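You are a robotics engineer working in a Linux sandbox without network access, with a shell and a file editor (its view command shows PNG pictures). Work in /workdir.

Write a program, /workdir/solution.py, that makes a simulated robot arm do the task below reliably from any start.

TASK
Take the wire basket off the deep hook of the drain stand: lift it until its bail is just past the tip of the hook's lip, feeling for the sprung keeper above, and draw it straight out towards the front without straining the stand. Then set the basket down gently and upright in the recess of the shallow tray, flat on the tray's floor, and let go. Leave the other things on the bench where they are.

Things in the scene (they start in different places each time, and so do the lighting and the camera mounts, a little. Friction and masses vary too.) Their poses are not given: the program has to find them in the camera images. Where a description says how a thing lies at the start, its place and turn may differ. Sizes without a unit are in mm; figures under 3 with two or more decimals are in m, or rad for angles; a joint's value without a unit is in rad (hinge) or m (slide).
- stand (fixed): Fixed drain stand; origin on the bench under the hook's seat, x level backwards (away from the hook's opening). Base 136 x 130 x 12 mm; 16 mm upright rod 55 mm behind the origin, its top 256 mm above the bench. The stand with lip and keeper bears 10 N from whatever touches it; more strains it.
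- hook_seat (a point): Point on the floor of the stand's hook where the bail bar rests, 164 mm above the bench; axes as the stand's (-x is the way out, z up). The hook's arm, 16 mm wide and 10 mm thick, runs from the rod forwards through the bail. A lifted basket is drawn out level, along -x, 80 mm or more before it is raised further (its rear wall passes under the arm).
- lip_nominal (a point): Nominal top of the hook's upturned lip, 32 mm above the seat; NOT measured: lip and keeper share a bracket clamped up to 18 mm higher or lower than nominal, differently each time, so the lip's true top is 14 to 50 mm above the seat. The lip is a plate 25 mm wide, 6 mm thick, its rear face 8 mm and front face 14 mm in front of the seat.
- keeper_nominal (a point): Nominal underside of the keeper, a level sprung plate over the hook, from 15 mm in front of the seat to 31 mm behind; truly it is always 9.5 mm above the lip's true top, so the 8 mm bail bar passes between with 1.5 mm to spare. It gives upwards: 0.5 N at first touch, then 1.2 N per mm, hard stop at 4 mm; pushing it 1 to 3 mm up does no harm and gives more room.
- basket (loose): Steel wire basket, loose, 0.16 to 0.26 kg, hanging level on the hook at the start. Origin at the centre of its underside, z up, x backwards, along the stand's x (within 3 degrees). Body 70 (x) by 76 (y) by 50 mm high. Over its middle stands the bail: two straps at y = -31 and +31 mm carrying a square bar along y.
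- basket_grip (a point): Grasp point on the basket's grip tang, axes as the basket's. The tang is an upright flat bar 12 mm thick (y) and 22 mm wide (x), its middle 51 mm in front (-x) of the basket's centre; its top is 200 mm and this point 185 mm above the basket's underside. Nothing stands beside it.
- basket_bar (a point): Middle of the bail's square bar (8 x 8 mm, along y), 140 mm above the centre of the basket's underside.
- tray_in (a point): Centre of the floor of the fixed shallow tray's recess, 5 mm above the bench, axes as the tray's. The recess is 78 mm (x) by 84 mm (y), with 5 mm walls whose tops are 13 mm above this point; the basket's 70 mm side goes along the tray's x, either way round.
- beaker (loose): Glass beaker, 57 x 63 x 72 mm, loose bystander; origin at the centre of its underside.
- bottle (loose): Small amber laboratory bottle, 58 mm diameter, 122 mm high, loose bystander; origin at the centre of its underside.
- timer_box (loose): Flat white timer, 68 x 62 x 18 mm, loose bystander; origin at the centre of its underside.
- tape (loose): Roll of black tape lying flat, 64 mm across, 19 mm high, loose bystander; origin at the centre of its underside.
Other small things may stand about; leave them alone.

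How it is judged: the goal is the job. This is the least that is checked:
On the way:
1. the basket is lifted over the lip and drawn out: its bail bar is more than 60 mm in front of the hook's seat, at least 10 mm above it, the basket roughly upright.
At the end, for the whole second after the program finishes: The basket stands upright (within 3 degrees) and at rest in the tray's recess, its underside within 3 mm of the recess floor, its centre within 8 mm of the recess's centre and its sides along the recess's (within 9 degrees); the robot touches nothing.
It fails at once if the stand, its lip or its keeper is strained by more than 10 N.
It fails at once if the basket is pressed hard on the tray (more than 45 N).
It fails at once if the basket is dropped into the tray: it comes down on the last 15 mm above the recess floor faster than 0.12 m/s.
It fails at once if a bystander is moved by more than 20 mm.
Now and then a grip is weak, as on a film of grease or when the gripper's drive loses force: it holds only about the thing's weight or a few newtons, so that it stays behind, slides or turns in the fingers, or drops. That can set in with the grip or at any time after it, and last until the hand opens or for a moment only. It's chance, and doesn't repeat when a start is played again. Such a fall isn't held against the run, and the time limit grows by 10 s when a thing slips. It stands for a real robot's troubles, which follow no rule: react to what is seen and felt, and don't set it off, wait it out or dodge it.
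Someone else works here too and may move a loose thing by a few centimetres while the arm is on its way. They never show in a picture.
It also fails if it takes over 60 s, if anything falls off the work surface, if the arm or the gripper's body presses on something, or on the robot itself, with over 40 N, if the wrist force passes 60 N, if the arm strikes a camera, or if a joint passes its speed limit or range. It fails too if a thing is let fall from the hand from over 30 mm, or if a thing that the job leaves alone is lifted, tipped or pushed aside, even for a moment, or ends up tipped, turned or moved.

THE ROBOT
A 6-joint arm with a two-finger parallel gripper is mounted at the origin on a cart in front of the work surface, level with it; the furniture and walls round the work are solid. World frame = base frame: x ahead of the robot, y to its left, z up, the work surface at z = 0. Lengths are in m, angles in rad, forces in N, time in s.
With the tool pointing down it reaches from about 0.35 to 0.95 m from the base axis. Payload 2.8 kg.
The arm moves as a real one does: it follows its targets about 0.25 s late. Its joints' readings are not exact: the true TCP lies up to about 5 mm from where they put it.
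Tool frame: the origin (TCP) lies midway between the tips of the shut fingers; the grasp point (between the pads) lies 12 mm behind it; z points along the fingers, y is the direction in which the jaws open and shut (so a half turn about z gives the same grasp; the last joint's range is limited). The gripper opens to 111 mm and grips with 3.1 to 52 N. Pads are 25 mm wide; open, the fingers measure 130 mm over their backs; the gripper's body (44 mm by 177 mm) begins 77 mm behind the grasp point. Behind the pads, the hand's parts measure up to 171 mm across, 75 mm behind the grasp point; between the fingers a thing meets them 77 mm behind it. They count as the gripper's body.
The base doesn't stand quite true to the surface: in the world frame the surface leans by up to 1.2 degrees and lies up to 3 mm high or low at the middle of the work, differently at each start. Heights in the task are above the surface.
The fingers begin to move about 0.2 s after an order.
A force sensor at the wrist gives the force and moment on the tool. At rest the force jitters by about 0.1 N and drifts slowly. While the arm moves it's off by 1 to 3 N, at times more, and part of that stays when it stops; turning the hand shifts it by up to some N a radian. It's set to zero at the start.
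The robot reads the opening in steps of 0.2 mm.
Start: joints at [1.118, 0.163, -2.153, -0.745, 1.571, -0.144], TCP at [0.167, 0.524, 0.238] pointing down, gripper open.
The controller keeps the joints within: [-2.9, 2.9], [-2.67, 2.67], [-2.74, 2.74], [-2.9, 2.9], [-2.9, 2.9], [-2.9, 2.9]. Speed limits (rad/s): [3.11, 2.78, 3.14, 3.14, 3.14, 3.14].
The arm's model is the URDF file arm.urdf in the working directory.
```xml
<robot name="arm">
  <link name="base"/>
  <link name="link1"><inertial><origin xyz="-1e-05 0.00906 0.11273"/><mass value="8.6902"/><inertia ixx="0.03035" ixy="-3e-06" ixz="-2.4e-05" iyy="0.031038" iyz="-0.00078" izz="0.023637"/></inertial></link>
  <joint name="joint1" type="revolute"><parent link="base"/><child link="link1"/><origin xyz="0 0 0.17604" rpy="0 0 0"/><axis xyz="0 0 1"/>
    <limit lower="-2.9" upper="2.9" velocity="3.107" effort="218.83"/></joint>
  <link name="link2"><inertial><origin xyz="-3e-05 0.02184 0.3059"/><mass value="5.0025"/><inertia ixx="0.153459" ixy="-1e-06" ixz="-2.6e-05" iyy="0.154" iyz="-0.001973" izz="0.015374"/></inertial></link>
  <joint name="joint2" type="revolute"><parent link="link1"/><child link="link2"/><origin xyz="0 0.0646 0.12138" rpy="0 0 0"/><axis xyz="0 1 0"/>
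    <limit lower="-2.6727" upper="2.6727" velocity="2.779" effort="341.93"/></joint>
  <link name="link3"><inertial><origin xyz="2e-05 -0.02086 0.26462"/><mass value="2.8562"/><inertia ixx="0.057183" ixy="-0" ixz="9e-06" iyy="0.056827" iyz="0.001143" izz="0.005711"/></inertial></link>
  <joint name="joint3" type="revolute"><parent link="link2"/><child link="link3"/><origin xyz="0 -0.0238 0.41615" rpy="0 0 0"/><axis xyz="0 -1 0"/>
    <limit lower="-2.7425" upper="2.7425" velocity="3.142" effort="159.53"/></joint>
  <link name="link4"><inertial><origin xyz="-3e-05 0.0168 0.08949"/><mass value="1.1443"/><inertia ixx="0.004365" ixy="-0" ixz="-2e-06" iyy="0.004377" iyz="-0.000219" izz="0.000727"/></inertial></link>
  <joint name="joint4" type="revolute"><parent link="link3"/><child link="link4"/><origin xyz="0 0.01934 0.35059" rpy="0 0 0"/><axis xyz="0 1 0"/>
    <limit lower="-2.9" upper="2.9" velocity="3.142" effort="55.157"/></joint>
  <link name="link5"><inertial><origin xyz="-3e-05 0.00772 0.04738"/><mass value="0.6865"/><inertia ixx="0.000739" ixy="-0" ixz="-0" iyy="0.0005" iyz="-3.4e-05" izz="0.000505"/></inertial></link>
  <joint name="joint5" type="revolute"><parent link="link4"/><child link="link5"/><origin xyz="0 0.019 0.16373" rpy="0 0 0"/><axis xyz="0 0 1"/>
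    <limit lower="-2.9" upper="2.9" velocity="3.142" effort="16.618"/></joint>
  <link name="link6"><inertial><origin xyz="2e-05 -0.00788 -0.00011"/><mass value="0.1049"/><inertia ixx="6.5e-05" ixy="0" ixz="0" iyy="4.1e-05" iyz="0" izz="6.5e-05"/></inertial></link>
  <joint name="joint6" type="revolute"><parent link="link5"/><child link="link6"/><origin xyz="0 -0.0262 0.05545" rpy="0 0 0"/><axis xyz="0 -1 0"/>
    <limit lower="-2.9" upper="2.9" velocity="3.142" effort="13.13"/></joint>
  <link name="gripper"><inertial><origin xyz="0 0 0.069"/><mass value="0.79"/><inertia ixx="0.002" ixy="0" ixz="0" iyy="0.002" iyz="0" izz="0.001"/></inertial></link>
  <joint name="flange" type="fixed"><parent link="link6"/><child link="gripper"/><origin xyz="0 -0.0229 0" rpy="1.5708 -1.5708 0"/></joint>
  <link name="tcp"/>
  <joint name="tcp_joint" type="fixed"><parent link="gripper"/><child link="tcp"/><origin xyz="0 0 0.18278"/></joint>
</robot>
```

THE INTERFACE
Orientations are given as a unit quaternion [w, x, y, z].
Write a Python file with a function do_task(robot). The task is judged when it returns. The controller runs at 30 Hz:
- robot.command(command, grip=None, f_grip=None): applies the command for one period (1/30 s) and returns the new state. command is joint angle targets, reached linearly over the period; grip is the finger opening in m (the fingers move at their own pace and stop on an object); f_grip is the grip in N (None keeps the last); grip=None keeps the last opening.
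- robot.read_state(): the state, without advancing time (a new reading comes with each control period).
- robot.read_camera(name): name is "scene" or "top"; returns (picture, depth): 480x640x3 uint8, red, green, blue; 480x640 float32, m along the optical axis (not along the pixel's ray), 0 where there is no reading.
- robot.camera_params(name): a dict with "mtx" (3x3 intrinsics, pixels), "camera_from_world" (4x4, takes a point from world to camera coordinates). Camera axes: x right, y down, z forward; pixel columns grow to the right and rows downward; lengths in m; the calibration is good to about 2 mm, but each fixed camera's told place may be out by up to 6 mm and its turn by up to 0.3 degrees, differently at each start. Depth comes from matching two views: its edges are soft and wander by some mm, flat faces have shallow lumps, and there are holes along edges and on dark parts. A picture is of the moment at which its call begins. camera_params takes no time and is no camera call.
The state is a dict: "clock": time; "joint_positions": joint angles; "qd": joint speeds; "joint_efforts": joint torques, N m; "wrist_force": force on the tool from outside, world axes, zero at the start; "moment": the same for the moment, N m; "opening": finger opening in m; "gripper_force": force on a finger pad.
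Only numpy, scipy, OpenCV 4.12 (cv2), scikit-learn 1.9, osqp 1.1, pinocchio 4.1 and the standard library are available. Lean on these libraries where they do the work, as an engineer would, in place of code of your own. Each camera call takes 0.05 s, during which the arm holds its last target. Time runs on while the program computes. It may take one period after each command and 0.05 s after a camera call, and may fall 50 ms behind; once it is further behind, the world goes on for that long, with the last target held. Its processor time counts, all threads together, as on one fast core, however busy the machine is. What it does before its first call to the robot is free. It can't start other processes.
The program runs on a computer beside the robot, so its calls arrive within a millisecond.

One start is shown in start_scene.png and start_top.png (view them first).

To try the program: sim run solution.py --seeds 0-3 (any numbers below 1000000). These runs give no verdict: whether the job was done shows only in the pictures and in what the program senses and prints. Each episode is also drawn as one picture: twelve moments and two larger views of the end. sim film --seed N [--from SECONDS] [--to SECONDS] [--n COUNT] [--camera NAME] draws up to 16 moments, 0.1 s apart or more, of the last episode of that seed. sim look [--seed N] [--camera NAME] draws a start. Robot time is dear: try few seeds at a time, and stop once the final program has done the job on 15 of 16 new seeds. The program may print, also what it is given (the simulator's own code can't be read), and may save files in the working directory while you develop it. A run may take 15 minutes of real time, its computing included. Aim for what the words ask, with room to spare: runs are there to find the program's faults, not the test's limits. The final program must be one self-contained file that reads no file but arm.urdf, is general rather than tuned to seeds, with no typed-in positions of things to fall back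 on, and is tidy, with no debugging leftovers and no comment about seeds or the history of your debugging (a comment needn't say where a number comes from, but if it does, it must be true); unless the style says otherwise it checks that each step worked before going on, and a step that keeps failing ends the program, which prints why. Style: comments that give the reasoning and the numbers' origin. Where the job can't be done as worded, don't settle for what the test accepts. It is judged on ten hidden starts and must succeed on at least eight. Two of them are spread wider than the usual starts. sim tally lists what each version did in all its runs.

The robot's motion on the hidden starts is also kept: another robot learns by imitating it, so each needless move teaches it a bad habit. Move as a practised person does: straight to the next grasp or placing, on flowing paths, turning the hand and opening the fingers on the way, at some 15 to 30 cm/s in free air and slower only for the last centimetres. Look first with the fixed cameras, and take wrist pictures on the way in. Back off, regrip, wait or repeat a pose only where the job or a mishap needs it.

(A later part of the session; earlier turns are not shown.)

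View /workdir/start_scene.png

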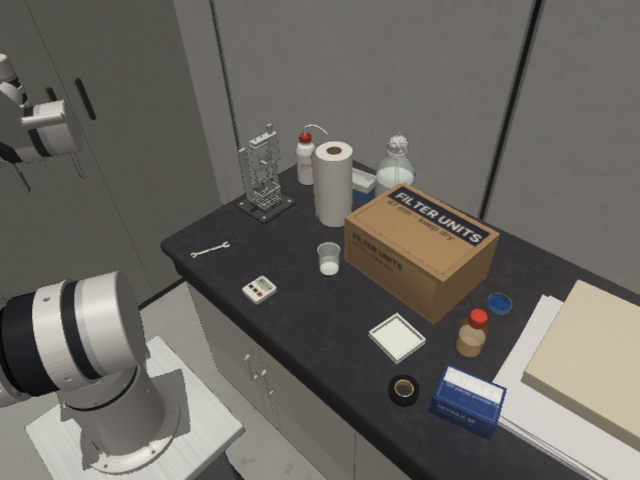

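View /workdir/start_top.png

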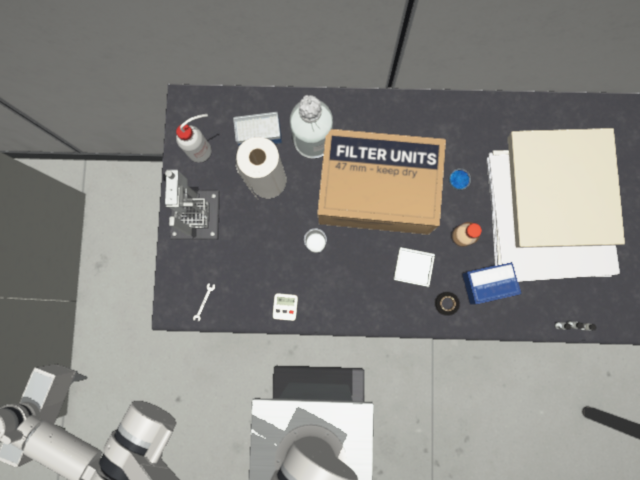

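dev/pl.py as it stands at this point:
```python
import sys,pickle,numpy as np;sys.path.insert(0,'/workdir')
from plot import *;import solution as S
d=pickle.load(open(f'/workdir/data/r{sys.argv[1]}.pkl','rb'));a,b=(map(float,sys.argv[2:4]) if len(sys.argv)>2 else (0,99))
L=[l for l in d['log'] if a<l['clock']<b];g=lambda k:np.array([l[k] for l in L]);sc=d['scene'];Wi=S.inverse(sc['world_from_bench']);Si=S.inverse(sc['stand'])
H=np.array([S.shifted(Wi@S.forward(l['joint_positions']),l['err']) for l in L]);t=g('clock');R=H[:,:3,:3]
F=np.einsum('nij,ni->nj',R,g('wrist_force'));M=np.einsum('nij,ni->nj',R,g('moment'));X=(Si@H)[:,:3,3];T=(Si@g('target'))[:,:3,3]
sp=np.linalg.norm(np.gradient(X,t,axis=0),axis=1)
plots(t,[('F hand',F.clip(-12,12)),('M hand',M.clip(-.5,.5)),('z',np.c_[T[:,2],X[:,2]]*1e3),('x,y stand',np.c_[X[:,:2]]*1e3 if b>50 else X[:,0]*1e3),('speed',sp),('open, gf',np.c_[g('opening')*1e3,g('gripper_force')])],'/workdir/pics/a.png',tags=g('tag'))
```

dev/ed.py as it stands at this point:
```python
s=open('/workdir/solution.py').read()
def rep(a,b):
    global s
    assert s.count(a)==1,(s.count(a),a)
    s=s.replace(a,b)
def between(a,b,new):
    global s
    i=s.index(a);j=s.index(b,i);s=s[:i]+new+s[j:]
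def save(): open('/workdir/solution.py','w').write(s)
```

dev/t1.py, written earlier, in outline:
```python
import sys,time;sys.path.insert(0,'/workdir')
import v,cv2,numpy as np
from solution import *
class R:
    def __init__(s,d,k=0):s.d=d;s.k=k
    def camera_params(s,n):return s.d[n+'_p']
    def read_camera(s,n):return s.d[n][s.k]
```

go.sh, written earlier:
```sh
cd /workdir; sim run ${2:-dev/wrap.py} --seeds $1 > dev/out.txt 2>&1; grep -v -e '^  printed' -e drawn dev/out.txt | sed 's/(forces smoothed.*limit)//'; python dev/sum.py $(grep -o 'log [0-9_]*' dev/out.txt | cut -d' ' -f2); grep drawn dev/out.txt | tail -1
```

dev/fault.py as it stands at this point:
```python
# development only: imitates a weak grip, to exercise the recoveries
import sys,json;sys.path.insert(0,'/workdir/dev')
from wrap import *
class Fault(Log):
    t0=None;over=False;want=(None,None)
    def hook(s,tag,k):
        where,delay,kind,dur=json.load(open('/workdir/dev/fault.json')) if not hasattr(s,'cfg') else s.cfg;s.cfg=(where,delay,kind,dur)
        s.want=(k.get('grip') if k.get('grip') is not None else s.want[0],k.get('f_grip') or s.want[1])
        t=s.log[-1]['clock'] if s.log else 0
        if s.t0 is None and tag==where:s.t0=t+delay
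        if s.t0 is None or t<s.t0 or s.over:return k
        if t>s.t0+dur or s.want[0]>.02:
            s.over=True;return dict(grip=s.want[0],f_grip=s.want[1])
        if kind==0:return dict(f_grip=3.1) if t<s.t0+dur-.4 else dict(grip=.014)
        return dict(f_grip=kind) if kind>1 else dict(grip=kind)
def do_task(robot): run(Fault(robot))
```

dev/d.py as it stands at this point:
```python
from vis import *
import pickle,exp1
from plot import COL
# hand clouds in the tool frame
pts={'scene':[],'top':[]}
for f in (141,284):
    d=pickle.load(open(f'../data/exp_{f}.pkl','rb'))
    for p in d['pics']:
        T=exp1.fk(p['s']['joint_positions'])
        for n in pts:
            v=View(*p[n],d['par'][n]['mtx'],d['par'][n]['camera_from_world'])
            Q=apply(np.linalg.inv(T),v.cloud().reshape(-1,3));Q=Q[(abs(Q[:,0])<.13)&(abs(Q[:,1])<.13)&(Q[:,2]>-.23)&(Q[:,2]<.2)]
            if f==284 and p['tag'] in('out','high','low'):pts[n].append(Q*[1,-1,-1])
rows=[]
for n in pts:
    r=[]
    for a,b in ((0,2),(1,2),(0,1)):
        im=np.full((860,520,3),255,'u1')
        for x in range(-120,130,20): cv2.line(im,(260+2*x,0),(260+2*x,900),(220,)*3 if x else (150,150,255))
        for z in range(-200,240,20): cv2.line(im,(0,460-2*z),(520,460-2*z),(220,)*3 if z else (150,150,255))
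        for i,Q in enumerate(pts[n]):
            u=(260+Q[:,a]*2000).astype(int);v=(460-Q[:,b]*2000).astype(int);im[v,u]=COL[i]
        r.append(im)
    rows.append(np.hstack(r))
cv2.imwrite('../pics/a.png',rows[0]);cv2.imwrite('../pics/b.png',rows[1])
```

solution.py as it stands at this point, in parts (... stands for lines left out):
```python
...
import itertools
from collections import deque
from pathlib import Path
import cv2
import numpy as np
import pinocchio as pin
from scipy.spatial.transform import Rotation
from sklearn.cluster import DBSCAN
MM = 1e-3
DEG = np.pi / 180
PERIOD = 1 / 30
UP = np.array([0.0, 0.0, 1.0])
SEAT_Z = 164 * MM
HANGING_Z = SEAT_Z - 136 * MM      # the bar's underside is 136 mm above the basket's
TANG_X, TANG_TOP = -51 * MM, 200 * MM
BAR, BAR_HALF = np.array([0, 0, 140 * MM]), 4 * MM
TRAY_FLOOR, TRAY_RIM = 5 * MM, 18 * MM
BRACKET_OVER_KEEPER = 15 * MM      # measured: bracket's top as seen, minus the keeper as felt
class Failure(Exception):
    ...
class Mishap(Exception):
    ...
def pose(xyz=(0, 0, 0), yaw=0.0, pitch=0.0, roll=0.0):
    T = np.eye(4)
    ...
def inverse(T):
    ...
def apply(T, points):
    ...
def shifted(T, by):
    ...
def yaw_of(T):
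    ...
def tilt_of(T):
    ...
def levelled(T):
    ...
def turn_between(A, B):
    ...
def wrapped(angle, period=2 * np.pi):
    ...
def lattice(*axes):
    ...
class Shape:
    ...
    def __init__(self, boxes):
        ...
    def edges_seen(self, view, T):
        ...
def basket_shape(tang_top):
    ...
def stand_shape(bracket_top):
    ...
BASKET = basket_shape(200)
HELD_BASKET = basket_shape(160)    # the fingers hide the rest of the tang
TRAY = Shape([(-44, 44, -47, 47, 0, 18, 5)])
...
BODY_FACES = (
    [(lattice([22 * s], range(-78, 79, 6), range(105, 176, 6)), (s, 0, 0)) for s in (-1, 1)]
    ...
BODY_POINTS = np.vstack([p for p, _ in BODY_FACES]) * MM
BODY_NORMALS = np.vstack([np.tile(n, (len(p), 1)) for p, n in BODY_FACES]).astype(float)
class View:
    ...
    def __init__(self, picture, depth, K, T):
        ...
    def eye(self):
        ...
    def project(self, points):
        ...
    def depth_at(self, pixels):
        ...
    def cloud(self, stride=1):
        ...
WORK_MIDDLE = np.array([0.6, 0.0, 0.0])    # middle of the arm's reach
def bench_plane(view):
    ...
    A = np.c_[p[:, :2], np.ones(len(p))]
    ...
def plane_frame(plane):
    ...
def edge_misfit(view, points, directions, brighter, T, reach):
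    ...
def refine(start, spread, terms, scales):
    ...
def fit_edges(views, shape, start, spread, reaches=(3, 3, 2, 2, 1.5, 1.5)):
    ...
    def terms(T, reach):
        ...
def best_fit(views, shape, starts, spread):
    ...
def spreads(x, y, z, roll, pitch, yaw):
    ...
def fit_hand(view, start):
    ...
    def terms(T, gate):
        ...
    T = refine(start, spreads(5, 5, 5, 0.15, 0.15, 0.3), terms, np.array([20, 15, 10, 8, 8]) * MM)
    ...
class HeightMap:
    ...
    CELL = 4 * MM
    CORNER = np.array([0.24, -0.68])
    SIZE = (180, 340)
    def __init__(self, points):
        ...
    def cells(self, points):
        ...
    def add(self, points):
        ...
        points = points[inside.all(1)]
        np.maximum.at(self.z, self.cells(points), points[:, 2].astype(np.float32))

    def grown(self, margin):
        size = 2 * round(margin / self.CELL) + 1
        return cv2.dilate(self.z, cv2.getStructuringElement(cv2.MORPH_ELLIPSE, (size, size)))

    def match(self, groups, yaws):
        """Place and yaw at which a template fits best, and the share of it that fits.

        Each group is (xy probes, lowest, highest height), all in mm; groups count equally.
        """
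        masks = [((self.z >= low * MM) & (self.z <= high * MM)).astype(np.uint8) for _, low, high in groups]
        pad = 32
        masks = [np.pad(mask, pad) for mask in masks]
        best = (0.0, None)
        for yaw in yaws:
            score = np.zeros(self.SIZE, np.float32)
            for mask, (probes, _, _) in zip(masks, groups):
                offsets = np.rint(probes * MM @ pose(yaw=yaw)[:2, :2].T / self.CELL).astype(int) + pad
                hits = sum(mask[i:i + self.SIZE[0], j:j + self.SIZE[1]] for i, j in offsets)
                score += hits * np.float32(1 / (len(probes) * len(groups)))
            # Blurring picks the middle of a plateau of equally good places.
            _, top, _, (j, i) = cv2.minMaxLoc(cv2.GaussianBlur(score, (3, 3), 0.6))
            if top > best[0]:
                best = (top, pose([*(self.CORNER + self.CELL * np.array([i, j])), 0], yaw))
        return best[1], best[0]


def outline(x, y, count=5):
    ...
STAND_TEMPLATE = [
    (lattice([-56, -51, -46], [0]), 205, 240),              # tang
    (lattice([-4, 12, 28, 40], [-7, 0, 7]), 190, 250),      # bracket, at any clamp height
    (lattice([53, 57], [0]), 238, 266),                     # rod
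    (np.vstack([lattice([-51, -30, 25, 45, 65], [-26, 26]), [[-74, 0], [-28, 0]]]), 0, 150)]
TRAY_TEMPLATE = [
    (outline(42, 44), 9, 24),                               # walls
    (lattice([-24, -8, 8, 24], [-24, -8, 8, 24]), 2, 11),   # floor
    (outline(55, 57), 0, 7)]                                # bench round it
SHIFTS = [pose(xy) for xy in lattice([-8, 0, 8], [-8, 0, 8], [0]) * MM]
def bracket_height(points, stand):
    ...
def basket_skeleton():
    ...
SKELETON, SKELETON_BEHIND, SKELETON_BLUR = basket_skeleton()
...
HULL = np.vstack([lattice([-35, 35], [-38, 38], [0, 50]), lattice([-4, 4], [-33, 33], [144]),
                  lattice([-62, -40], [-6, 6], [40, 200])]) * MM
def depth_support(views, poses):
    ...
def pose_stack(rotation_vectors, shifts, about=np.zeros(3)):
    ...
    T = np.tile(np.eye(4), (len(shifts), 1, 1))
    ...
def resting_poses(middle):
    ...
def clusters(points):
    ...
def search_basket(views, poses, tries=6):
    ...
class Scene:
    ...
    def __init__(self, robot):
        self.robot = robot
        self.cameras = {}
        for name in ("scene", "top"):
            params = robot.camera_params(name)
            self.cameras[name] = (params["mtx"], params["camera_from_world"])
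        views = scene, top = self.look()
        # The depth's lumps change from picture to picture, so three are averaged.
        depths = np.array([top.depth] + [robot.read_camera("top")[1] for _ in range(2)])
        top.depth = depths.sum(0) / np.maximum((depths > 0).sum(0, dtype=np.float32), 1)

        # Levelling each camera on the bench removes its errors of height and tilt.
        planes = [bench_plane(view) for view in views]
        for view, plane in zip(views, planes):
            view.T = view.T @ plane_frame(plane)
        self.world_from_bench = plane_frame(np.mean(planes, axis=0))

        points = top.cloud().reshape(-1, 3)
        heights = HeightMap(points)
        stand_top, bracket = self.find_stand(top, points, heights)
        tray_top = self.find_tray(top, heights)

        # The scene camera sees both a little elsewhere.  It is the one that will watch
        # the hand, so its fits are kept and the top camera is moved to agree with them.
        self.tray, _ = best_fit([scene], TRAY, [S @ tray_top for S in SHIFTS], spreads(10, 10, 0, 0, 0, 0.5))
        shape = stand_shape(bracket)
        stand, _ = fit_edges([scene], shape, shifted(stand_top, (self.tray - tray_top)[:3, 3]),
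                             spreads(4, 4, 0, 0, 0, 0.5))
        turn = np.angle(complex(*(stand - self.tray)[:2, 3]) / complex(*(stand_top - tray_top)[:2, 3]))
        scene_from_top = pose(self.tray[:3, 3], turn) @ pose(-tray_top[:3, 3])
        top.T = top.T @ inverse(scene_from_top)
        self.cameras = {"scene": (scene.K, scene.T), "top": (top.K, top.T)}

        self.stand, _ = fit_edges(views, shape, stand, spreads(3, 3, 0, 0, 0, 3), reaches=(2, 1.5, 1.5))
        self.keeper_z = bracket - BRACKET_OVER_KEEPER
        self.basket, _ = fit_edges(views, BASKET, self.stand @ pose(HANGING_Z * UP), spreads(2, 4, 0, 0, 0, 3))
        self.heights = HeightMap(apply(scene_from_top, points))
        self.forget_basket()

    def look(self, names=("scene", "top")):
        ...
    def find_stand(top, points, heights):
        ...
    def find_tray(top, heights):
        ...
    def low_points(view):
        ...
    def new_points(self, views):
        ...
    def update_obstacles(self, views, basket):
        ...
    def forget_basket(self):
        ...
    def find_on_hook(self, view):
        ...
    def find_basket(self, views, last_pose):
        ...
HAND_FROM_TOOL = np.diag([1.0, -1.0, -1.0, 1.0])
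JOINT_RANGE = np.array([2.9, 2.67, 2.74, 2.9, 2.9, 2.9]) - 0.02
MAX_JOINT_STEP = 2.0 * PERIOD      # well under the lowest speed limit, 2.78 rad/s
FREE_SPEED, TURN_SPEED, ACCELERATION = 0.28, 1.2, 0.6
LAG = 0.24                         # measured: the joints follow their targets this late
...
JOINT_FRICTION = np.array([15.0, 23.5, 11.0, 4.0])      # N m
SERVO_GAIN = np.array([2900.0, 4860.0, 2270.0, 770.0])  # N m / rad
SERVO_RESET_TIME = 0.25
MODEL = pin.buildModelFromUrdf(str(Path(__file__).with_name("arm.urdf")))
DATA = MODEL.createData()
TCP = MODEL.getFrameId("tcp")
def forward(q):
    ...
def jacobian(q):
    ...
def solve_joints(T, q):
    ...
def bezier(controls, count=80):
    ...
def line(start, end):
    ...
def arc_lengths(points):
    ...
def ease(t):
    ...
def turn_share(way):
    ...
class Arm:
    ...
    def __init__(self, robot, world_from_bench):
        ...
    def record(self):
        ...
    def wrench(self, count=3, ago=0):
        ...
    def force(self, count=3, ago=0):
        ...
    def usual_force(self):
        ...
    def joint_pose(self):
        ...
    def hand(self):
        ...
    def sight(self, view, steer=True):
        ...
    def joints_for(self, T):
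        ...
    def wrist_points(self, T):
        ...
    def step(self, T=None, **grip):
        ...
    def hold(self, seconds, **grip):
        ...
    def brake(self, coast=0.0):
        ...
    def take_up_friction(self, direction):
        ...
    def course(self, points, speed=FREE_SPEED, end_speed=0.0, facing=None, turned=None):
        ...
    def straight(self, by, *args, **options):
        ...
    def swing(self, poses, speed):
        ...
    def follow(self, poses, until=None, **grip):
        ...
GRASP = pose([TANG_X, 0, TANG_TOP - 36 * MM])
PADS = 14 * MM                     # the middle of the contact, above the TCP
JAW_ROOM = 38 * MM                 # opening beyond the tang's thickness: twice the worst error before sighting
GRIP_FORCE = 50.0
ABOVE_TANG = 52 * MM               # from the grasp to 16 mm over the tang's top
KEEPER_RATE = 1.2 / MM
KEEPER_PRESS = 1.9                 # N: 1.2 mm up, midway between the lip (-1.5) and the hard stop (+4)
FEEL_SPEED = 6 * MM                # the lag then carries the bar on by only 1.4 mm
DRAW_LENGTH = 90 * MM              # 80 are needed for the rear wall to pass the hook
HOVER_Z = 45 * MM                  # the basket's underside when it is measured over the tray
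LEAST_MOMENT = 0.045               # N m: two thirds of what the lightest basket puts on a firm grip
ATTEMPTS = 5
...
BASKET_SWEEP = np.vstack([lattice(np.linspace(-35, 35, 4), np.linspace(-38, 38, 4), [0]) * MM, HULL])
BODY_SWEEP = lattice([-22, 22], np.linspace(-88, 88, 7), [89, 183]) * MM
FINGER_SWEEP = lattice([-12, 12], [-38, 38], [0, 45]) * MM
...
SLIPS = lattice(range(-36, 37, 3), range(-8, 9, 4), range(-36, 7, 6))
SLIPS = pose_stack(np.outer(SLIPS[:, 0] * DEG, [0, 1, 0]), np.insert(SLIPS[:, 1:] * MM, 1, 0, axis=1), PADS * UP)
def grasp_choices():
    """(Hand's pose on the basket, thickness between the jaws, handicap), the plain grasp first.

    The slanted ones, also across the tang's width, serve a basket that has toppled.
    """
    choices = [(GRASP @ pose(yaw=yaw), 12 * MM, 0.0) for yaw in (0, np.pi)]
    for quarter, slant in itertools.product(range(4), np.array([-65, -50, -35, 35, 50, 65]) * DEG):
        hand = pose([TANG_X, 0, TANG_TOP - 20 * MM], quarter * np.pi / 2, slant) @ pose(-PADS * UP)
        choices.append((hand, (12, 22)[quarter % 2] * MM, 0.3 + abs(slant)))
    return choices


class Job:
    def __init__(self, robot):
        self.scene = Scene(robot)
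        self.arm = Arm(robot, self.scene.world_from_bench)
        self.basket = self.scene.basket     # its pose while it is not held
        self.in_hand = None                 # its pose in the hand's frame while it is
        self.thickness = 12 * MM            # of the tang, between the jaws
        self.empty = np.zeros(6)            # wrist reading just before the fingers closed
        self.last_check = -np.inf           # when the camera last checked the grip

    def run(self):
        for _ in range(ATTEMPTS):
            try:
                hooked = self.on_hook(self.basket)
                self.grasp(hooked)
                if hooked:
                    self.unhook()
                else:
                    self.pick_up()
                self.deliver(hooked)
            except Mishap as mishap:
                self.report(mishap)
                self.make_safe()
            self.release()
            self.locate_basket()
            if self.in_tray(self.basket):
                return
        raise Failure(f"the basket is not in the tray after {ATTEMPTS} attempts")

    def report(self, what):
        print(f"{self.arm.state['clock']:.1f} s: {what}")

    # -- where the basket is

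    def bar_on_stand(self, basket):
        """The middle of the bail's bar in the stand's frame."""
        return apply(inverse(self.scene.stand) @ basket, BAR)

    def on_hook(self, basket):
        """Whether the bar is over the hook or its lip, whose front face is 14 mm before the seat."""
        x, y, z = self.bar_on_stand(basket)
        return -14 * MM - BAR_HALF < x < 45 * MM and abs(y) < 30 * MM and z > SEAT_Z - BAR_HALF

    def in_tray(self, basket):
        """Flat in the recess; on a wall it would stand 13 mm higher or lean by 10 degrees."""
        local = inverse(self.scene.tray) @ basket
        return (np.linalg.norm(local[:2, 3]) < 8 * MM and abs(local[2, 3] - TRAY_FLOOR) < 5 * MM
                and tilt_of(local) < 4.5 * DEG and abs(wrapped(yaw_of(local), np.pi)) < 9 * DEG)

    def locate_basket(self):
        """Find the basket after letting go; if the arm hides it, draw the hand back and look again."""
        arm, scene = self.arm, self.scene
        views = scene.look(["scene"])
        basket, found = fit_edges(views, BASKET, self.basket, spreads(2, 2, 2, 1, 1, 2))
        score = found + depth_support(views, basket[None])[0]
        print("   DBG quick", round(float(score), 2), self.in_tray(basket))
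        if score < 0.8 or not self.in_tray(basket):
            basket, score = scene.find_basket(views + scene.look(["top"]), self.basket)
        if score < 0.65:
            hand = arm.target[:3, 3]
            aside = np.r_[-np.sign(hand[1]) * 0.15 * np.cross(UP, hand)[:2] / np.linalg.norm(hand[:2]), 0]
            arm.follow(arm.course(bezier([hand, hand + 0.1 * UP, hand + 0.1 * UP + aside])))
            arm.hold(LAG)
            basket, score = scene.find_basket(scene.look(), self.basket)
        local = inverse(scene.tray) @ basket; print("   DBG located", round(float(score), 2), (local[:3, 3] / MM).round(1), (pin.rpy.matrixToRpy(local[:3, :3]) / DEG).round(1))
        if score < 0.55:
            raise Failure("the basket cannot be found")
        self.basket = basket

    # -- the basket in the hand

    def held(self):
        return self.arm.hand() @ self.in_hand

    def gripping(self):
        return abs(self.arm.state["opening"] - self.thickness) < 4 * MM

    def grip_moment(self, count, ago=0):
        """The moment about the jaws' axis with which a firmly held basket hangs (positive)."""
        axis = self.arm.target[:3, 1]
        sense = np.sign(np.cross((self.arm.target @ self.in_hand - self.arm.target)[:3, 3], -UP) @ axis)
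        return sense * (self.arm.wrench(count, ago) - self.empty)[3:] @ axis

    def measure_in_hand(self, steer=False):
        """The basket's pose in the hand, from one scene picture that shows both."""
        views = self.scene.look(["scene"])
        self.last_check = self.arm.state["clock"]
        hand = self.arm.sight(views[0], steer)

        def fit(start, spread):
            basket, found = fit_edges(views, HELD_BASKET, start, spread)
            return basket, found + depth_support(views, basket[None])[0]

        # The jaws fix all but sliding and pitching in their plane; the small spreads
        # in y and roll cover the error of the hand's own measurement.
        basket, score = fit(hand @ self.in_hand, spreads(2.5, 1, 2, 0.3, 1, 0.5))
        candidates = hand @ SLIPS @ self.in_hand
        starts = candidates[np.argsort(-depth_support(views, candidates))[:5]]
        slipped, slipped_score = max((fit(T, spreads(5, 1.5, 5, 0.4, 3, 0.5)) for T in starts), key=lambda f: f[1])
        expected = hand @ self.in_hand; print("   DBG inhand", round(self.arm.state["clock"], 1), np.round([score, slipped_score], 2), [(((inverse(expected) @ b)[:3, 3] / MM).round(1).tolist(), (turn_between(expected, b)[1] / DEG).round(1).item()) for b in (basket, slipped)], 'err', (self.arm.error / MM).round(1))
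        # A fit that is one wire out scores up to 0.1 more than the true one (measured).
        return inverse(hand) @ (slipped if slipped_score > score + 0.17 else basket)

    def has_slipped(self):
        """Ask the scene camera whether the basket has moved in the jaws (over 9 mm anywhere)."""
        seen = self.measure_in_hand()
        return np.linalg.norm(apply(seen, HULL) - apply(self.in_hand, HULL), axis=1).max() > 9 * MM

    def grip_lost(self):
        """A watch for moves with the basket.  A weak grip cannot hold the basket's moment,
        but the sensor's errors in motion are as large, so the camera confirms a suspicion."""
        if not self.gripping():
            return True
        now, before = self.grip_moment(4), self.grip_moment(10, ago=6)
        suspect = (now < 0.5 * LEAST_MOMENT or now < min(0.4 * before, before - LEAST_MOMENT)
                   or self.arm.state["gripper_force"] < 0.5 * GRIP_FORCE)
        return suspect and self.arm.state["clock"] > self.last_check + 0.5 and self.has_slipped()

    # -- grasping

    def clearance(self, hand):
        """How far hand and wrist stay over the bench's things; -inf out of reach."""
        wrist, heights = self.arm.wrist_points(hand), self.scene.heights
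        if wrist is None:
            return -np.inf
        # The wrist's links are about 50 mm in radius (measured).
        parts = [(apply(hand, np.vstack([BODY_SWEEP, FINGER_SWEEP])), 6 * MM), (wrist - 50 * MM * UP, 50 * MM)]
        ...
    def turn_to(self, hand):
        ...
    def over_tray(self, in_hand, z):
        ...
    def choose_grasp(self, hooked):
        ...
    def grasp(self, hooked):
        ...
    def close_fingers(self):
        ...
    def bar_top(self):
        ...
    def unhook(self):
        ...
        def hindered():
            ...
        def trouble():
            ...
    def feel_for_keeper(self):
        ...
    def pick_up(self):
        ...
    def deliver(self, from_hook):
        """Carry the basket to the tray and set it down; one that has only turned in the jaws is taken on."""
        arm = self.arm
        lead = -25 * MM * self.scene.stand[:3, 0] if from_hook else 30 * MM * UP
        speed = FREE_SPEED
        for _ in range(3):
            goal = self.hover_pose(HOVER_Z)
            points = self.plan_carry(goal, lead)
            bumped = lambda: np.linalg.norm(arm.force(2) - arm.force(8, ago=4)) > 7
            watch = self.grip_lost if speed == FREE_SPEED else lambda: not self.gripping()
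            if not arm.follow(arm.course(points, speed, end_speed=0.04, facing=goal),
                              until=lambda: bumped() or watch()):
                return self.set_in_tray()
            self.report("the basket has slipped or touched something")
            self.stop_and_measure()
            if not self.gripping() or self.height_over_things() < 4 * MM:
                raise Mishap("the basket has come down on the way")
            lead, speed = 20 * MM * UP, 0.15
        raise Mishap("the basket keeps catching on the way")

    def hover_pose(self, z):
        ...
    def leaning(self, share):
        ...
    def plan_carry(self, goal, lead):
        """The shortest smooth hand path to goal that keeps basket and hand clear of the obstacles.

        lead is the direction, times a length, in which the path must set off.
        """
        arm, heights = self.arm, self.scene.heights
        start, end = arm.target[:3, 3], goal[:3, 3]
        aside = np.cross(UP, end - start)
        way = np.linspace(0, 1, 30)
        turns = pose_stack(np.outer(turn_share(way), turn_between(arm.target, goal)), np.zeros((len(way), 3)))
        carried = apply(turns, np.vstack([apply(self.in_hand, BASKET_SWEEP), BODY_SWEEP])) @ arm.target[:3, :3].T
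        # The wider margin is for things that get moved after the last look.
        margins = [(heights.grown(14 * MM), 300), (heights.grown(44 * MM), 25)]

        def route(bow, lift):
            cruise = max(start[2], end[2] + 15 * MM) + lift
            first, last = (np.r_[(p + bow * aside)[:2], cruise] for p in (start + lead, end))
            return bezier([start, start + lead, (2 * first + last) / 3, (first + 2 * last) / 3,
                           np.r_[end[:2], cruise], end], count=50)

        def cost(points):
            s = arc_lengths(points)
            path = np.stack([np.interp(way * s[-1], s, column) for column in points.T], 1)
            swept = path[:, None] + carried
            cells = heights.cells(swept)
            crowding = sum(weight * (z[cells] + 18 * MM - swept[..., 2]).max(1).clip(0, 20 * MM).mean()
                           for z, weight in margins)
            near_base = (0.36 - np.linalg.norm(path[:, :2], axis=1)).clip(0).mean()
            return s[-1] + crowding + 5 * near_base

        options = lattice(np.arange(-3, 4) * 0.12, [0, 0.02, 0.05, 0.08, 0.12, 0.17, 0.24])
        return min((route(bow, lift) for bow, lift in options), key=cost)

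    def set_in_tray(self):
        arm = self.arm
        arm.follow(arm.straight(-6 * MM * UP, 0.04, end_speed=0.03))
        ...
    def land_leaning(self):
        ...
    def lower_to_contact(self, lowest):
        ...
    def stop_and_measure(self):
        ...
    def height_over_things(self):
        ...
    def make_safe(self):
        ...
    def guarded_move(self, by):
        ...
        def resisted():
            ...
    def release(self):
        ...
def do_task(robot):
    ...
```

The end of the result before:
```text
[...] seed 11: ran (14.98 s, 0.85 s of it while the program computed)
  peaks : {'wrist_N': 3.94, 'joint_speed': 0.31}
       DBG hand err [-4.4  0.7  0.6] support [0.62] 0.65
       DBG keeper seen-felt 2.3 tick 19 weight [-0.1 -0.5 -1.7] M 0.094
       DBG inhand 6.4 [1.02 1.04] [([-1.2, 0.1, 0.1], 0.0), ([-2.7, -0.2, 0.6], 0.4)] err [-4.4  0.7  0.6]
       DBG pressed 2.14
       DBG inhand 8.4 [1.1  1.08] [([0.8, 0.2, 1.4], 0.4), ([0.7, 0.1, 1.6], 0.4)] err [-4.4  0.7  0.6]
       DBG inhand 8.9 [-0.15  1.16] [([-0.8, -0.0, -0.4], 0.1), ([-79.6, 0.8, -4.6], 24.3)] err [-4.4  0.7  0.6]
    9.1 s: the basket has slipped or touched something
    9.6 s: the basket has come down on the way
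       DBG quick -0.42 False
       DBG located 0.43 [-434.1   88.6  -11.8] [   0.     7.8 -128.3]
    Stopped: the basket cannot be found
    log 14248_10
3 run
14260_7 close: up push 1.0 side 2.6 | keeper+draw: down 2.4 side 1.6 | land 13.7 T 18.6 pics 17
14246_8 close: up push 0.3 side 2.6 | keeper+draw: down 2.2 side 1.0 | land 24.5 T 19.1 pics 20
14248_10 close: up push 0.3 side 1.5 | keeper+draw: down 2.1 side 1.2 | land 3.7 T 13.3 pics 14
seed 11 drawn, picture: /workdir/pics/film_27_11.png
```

```bash
cd /workdir/dev; python pl.py 14219_968 9 19
```

View /workdir/pics/film_27_11.png

View /workdir/pics/a.png

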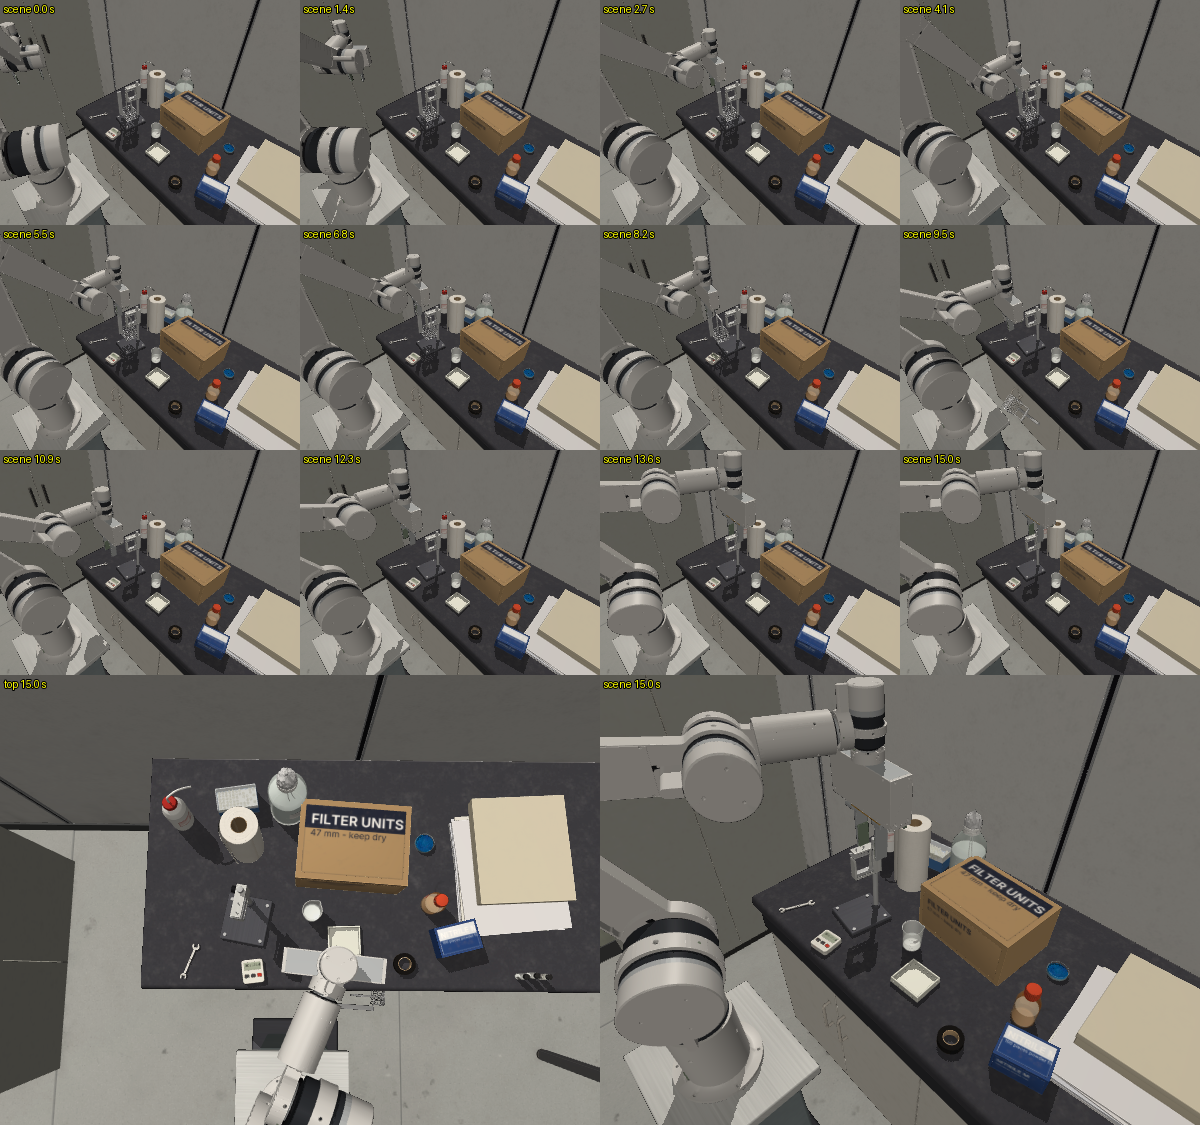

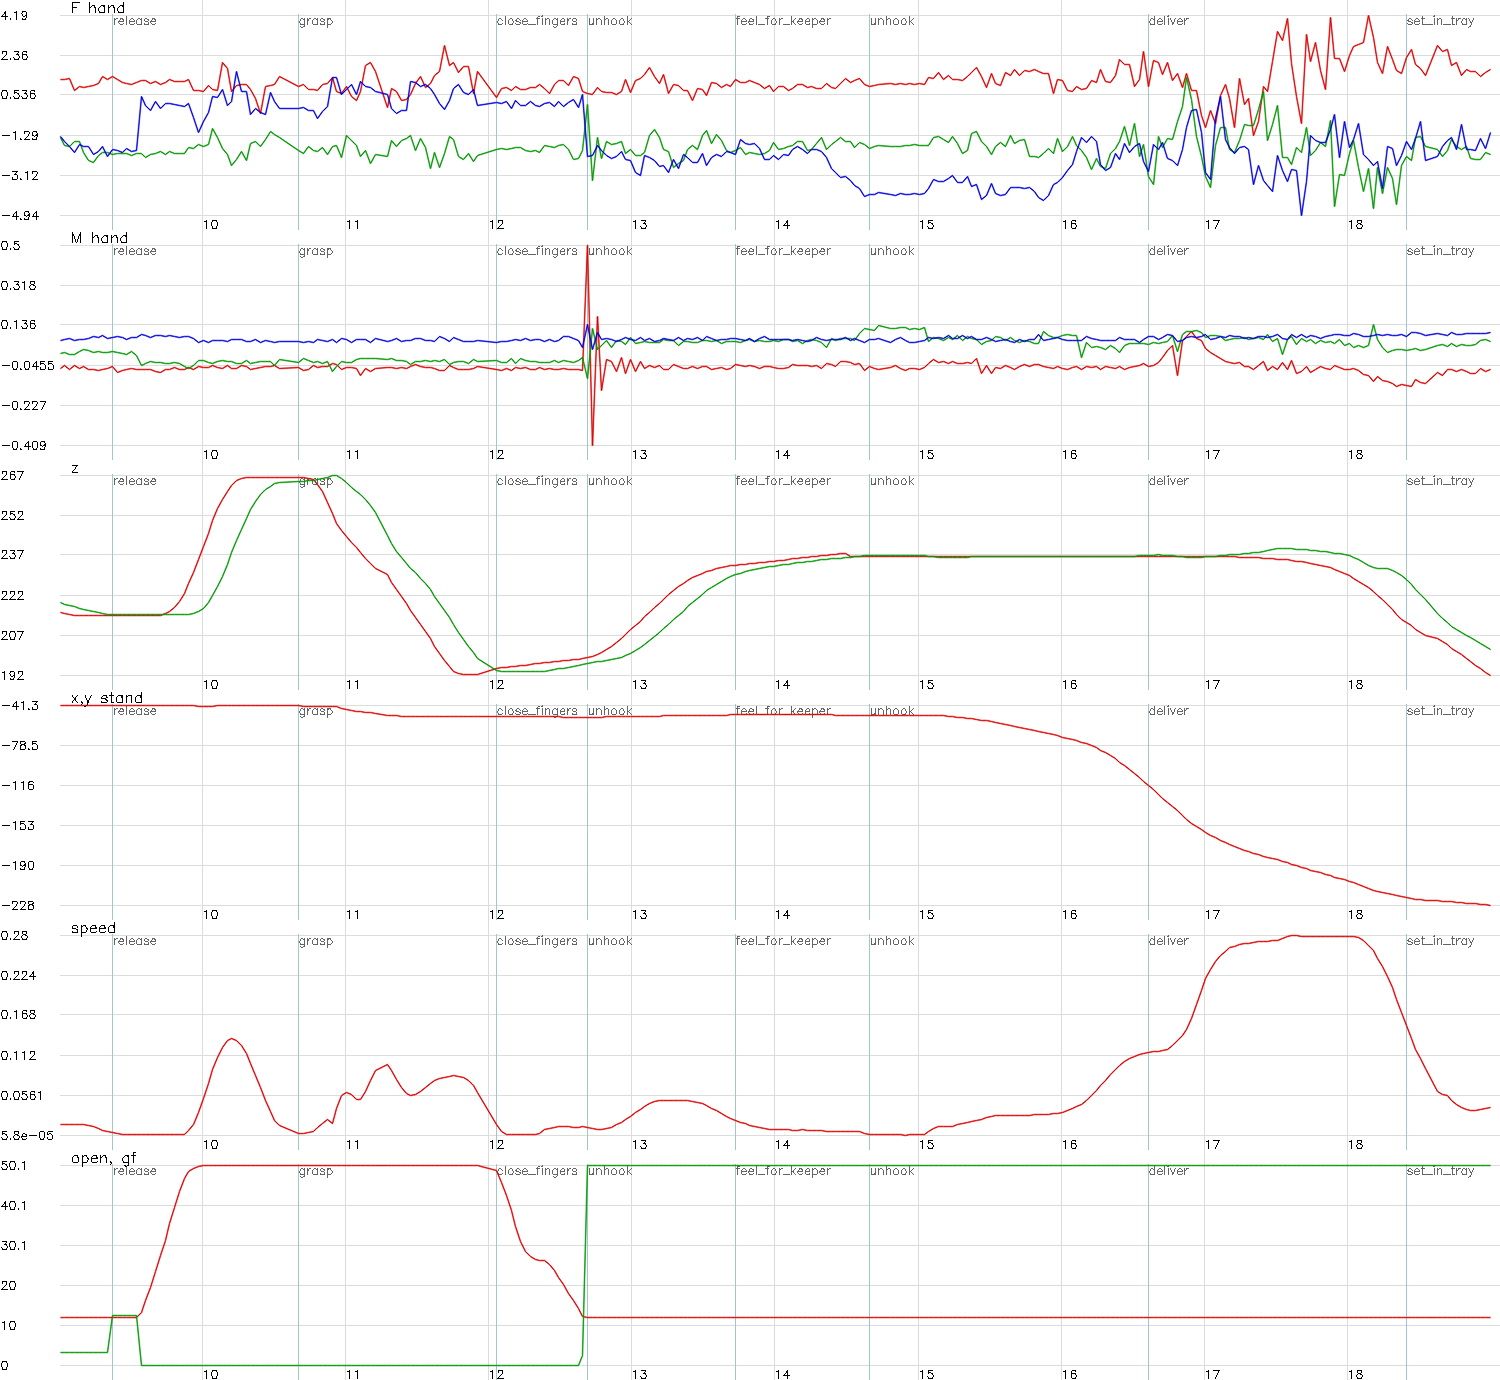

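```bash
cd /workdir/dev; python - <<'E'
from ed import *
between('    def grip_lost','    # -- grasping','''    def grip_lost(self):
        """A watch for moves with the basket: have the pads lost it, or their force, or its moment?

        The sensor's errors in motion are as large as that moment, so the camera has the last word.
        """
        if not self.gripping() or self.arm.state["gripper_force"] < GRIP_FORCE / 2:
            return True
        now, before = self.grip_moment(4), self.grip_moment(10, ago=6)
        # Its zero holds only until the hand turns; after that only a sudden drop counts.
        suspect = (now < min(0.4 * before, before - LEAST_MOMENT)
                   or now < LEAST_MOMENT / 2 and self.on_hook(self.held()))
        return suspect and self.arm.state["clock"] > self.last_check + 0.25 and self.has_slipped()

''')
rep('cruise = max(start[2], end[2] + 15 * MM) + lift','cruise = end[2] + 15 * MM + lift')
rep('[0, 0.02, 0.05, 0.08, 0.12, 0.17, 0.24]','[0, 0.02, 0.045, 0.075, 0.11, 0.16, 0.24]')
rep('''            near_base = (0.36 - np.linalg.norm(path[:, :2], axis=1)).clip(0).mean()
            return s[-1] + crowding + 5 * near_base
''','''            # Well inside the bench's edge, a basket that drops stays on the bench.
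            near_edge = (0.12 - self.scene.edge_distance[cells]).clip(0)[:, :len(BASKET_SWEEP)].mean()
            return s[-1] + crowding + 8 * near_edge
''')
rep('''        self.heights = HeightMap(apply(scene_from_top, points))
        self.forget_basket()
''','''        points = apply(scene_from_top, points)
        self.heights = HeightMap(points)
        self.forget_basket()
        self.edge_distance = self.heights.distance_from_edge(points)
''')
rep('''    def match(self''','''    def distance_from_edge(self, points):
        """For each cell, how far it lies inside the outline of the points seen at bench height."""
        bench = np.zeros(self.SIZE, np.uint8)
        i, j = self.cells(points[np.abs(points[:, 2]) < 5 * MM])
        bench[i, j] = 1
        bench = cv2.morphologyEx(bench, cv2.MORPH_OPEN, np.ones((3, 3), np.uint8))
        cv2.fillConvexPoly(bench, cv2.convexHull(cv2.findNonZero(bench)), 1)
        return cv2.distanceTransform(bench, cv2.DIST_L2, 3) * self.CELL

    def match(self''')
rep("lead = -25 * MM * self.scene","lead = -20 * MM * self.scene")
save()
s=open('fault.py').read()
s=s.replace("        if s.t0 is None and","        if kind==0 and dur<.7:S.HOVER_Z=.045 if s.over else .13\n        if s.t0 is None and")
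open('fault.py','w').write(s)
E
cat > j.py <<'E'
from t1 import *
S=Scene(R(v.load(11)));cv2.imwrite('../pics/b.png',cv2.resize(np.vstack([np.clip(S.edge_distance*1000,0,255)[::-1,::-1],np.clip(S.heights.z*2500,0,255)[::-1,::-1]]).astype('u1'),None,fx=3,fy=3,interpolation=0))
E
python j.py
f(){ echo "$2" > /workdir/dev/fault.json; echo "=== $2"; bash /workdir/dev/go.sh $1 dev/fault.py; }
f 12-14 '["deliver",0.8,0,0.55]'
```

View /workdir/pics/b.png

```text
=== ["deliver",0.8,0,0.55]
seed 12: ran (14.22 s, 0.88 s of it while the program computed)
  peaks : {'wrist_N': 4.2, 'joint_speed': 0.28}
       DBG hand err [-0.6  0.4  3.1] support [0.56] 0.56
       DBG keeper seen-felt 1.5 tick 23 weight [ 0.1  0.1 -2.2] M 0.101
       DBG inhand 6.2 [0.93 0.96] [([-0.1, 0.0, 0.6], 0.2), ([-0.1, 0.2, 0.3], 0.1)] err [-0.6  0.4  3.1]
       DBG pressed 1.98
    9.0 s: the basket has slipped or touched something
       DBG inhand 9.5 [-0.14  0.09] [([-0.7, 0.1, 0.5], -0.3), ([60.9, 0.1, 35.8], -19.7)] err [-0.6  0.4  3.1]
    9.8 s: the basket has slipped or touched something
    10.3 s: the basket has come down on the way
       DBG quick -0.1 False
       DBG located 0.97 [ 274.1 -446.2   45.7] [ -92.     3.7 -108.5]
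    Stopped: the basket's tang cannot be reached
    log 14318_129
seed 13: ran (16.12 s, 0.88 s of it while the program computed)
  peaks : {'wrist_N': 3.65, 'joint_speed': 0.2}
       DBG hand err [-1.6 -0.1  4.3] support [0.58] 0.59
       DBG keeper seen-felt 1.0 tick 25 weight [ 0.1  0.4 -1.5] M 0.101
       DBG inhand 6.6 [0.94 0.9 ] [([0.7, -0.2, -1.0], 0.1), ([0.5, -0.2, -1.0], 0.1)] err [-1.6 -0.1  4.3]
       DBG pressed 2.05
    9.4 s: the basket has slipped or touched something
       DBG inhand 9.9 [-0.22 -0.12] [([-0.6, -0.2, -0.6], 0.3), ([29.4, -0.0, 22.5], -12.3)] err [-1.6 -0.1  4.3]
    10.1 s: the basket has slipped or touched something
    10.6 s: the basket has come down on the way
       DBG quick -0.25 False
       DBG located 0.64 [ 246.9 -162.2   62.3] [115.8 -65.7 -28.1]
    Stopped: the basket's tang cannot be reached
    log 14321_130
seed 14: ran (19.5 s, 0.8 s of it while the program computed)
  peaks : {'wrist_N': 3.79, 'joint_speed': 0.59}
       DBG hand err [-3.1  3.4  3.1] support [0.64] 0.64
       DBG keeper seen-felt -0.4 tick 32 weight [-0.4 -0.2 -1.8] M 0.082
       DBG inhand 6.5 [0.77 0.77] [([-0.2, -0.5, -2.1], 0.6), ([-0.6, -0.5, -2.8], 1.1)] err [-3.1  3.4  3.1]
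       DBG pressed 2.05
    9.2 s: the basket has slipped or touched something
       DBG inhand 9.7 [-0.27 -0.01] [([-0.1, 0.4, 0.9], 0.4), ([91.6, -0.2, 71.1], -35.7)] err [-3.1  3.4  3.1]
    10.1 s: the basket has slipped or touched something
    10.6 s: the basket has come down on the way
       DBG quick -0.32 False
       DBG located 1.27 [-70.8  70.6  37. ] [ 90.5  -0.4 -26.4]
       DBG hand err [-3.2  3.3  3.4] support [0.28] 0.31
    Stopped: the path leaves the arm's reach
    log 14323_133
3 run
14318_129 close: up push 0.2 side 1.3 | keeper+draw: down 2.6 side 1.4 | land 2.8 T 12.1 pics 11
14321_130 close: up push 0.3 side 1.6 | keeper+draw: down 1.8 side 1.2 | land 4.0 T 14.4 pics 13
14323_133 close: up push 0.6 side 2.3 | keeper+draw: down 2.1 side 0.9 | land 3.8 T 18.2 pics 14
seed 14 drawn, picture: /workdir/pics/film_30_14.png
```

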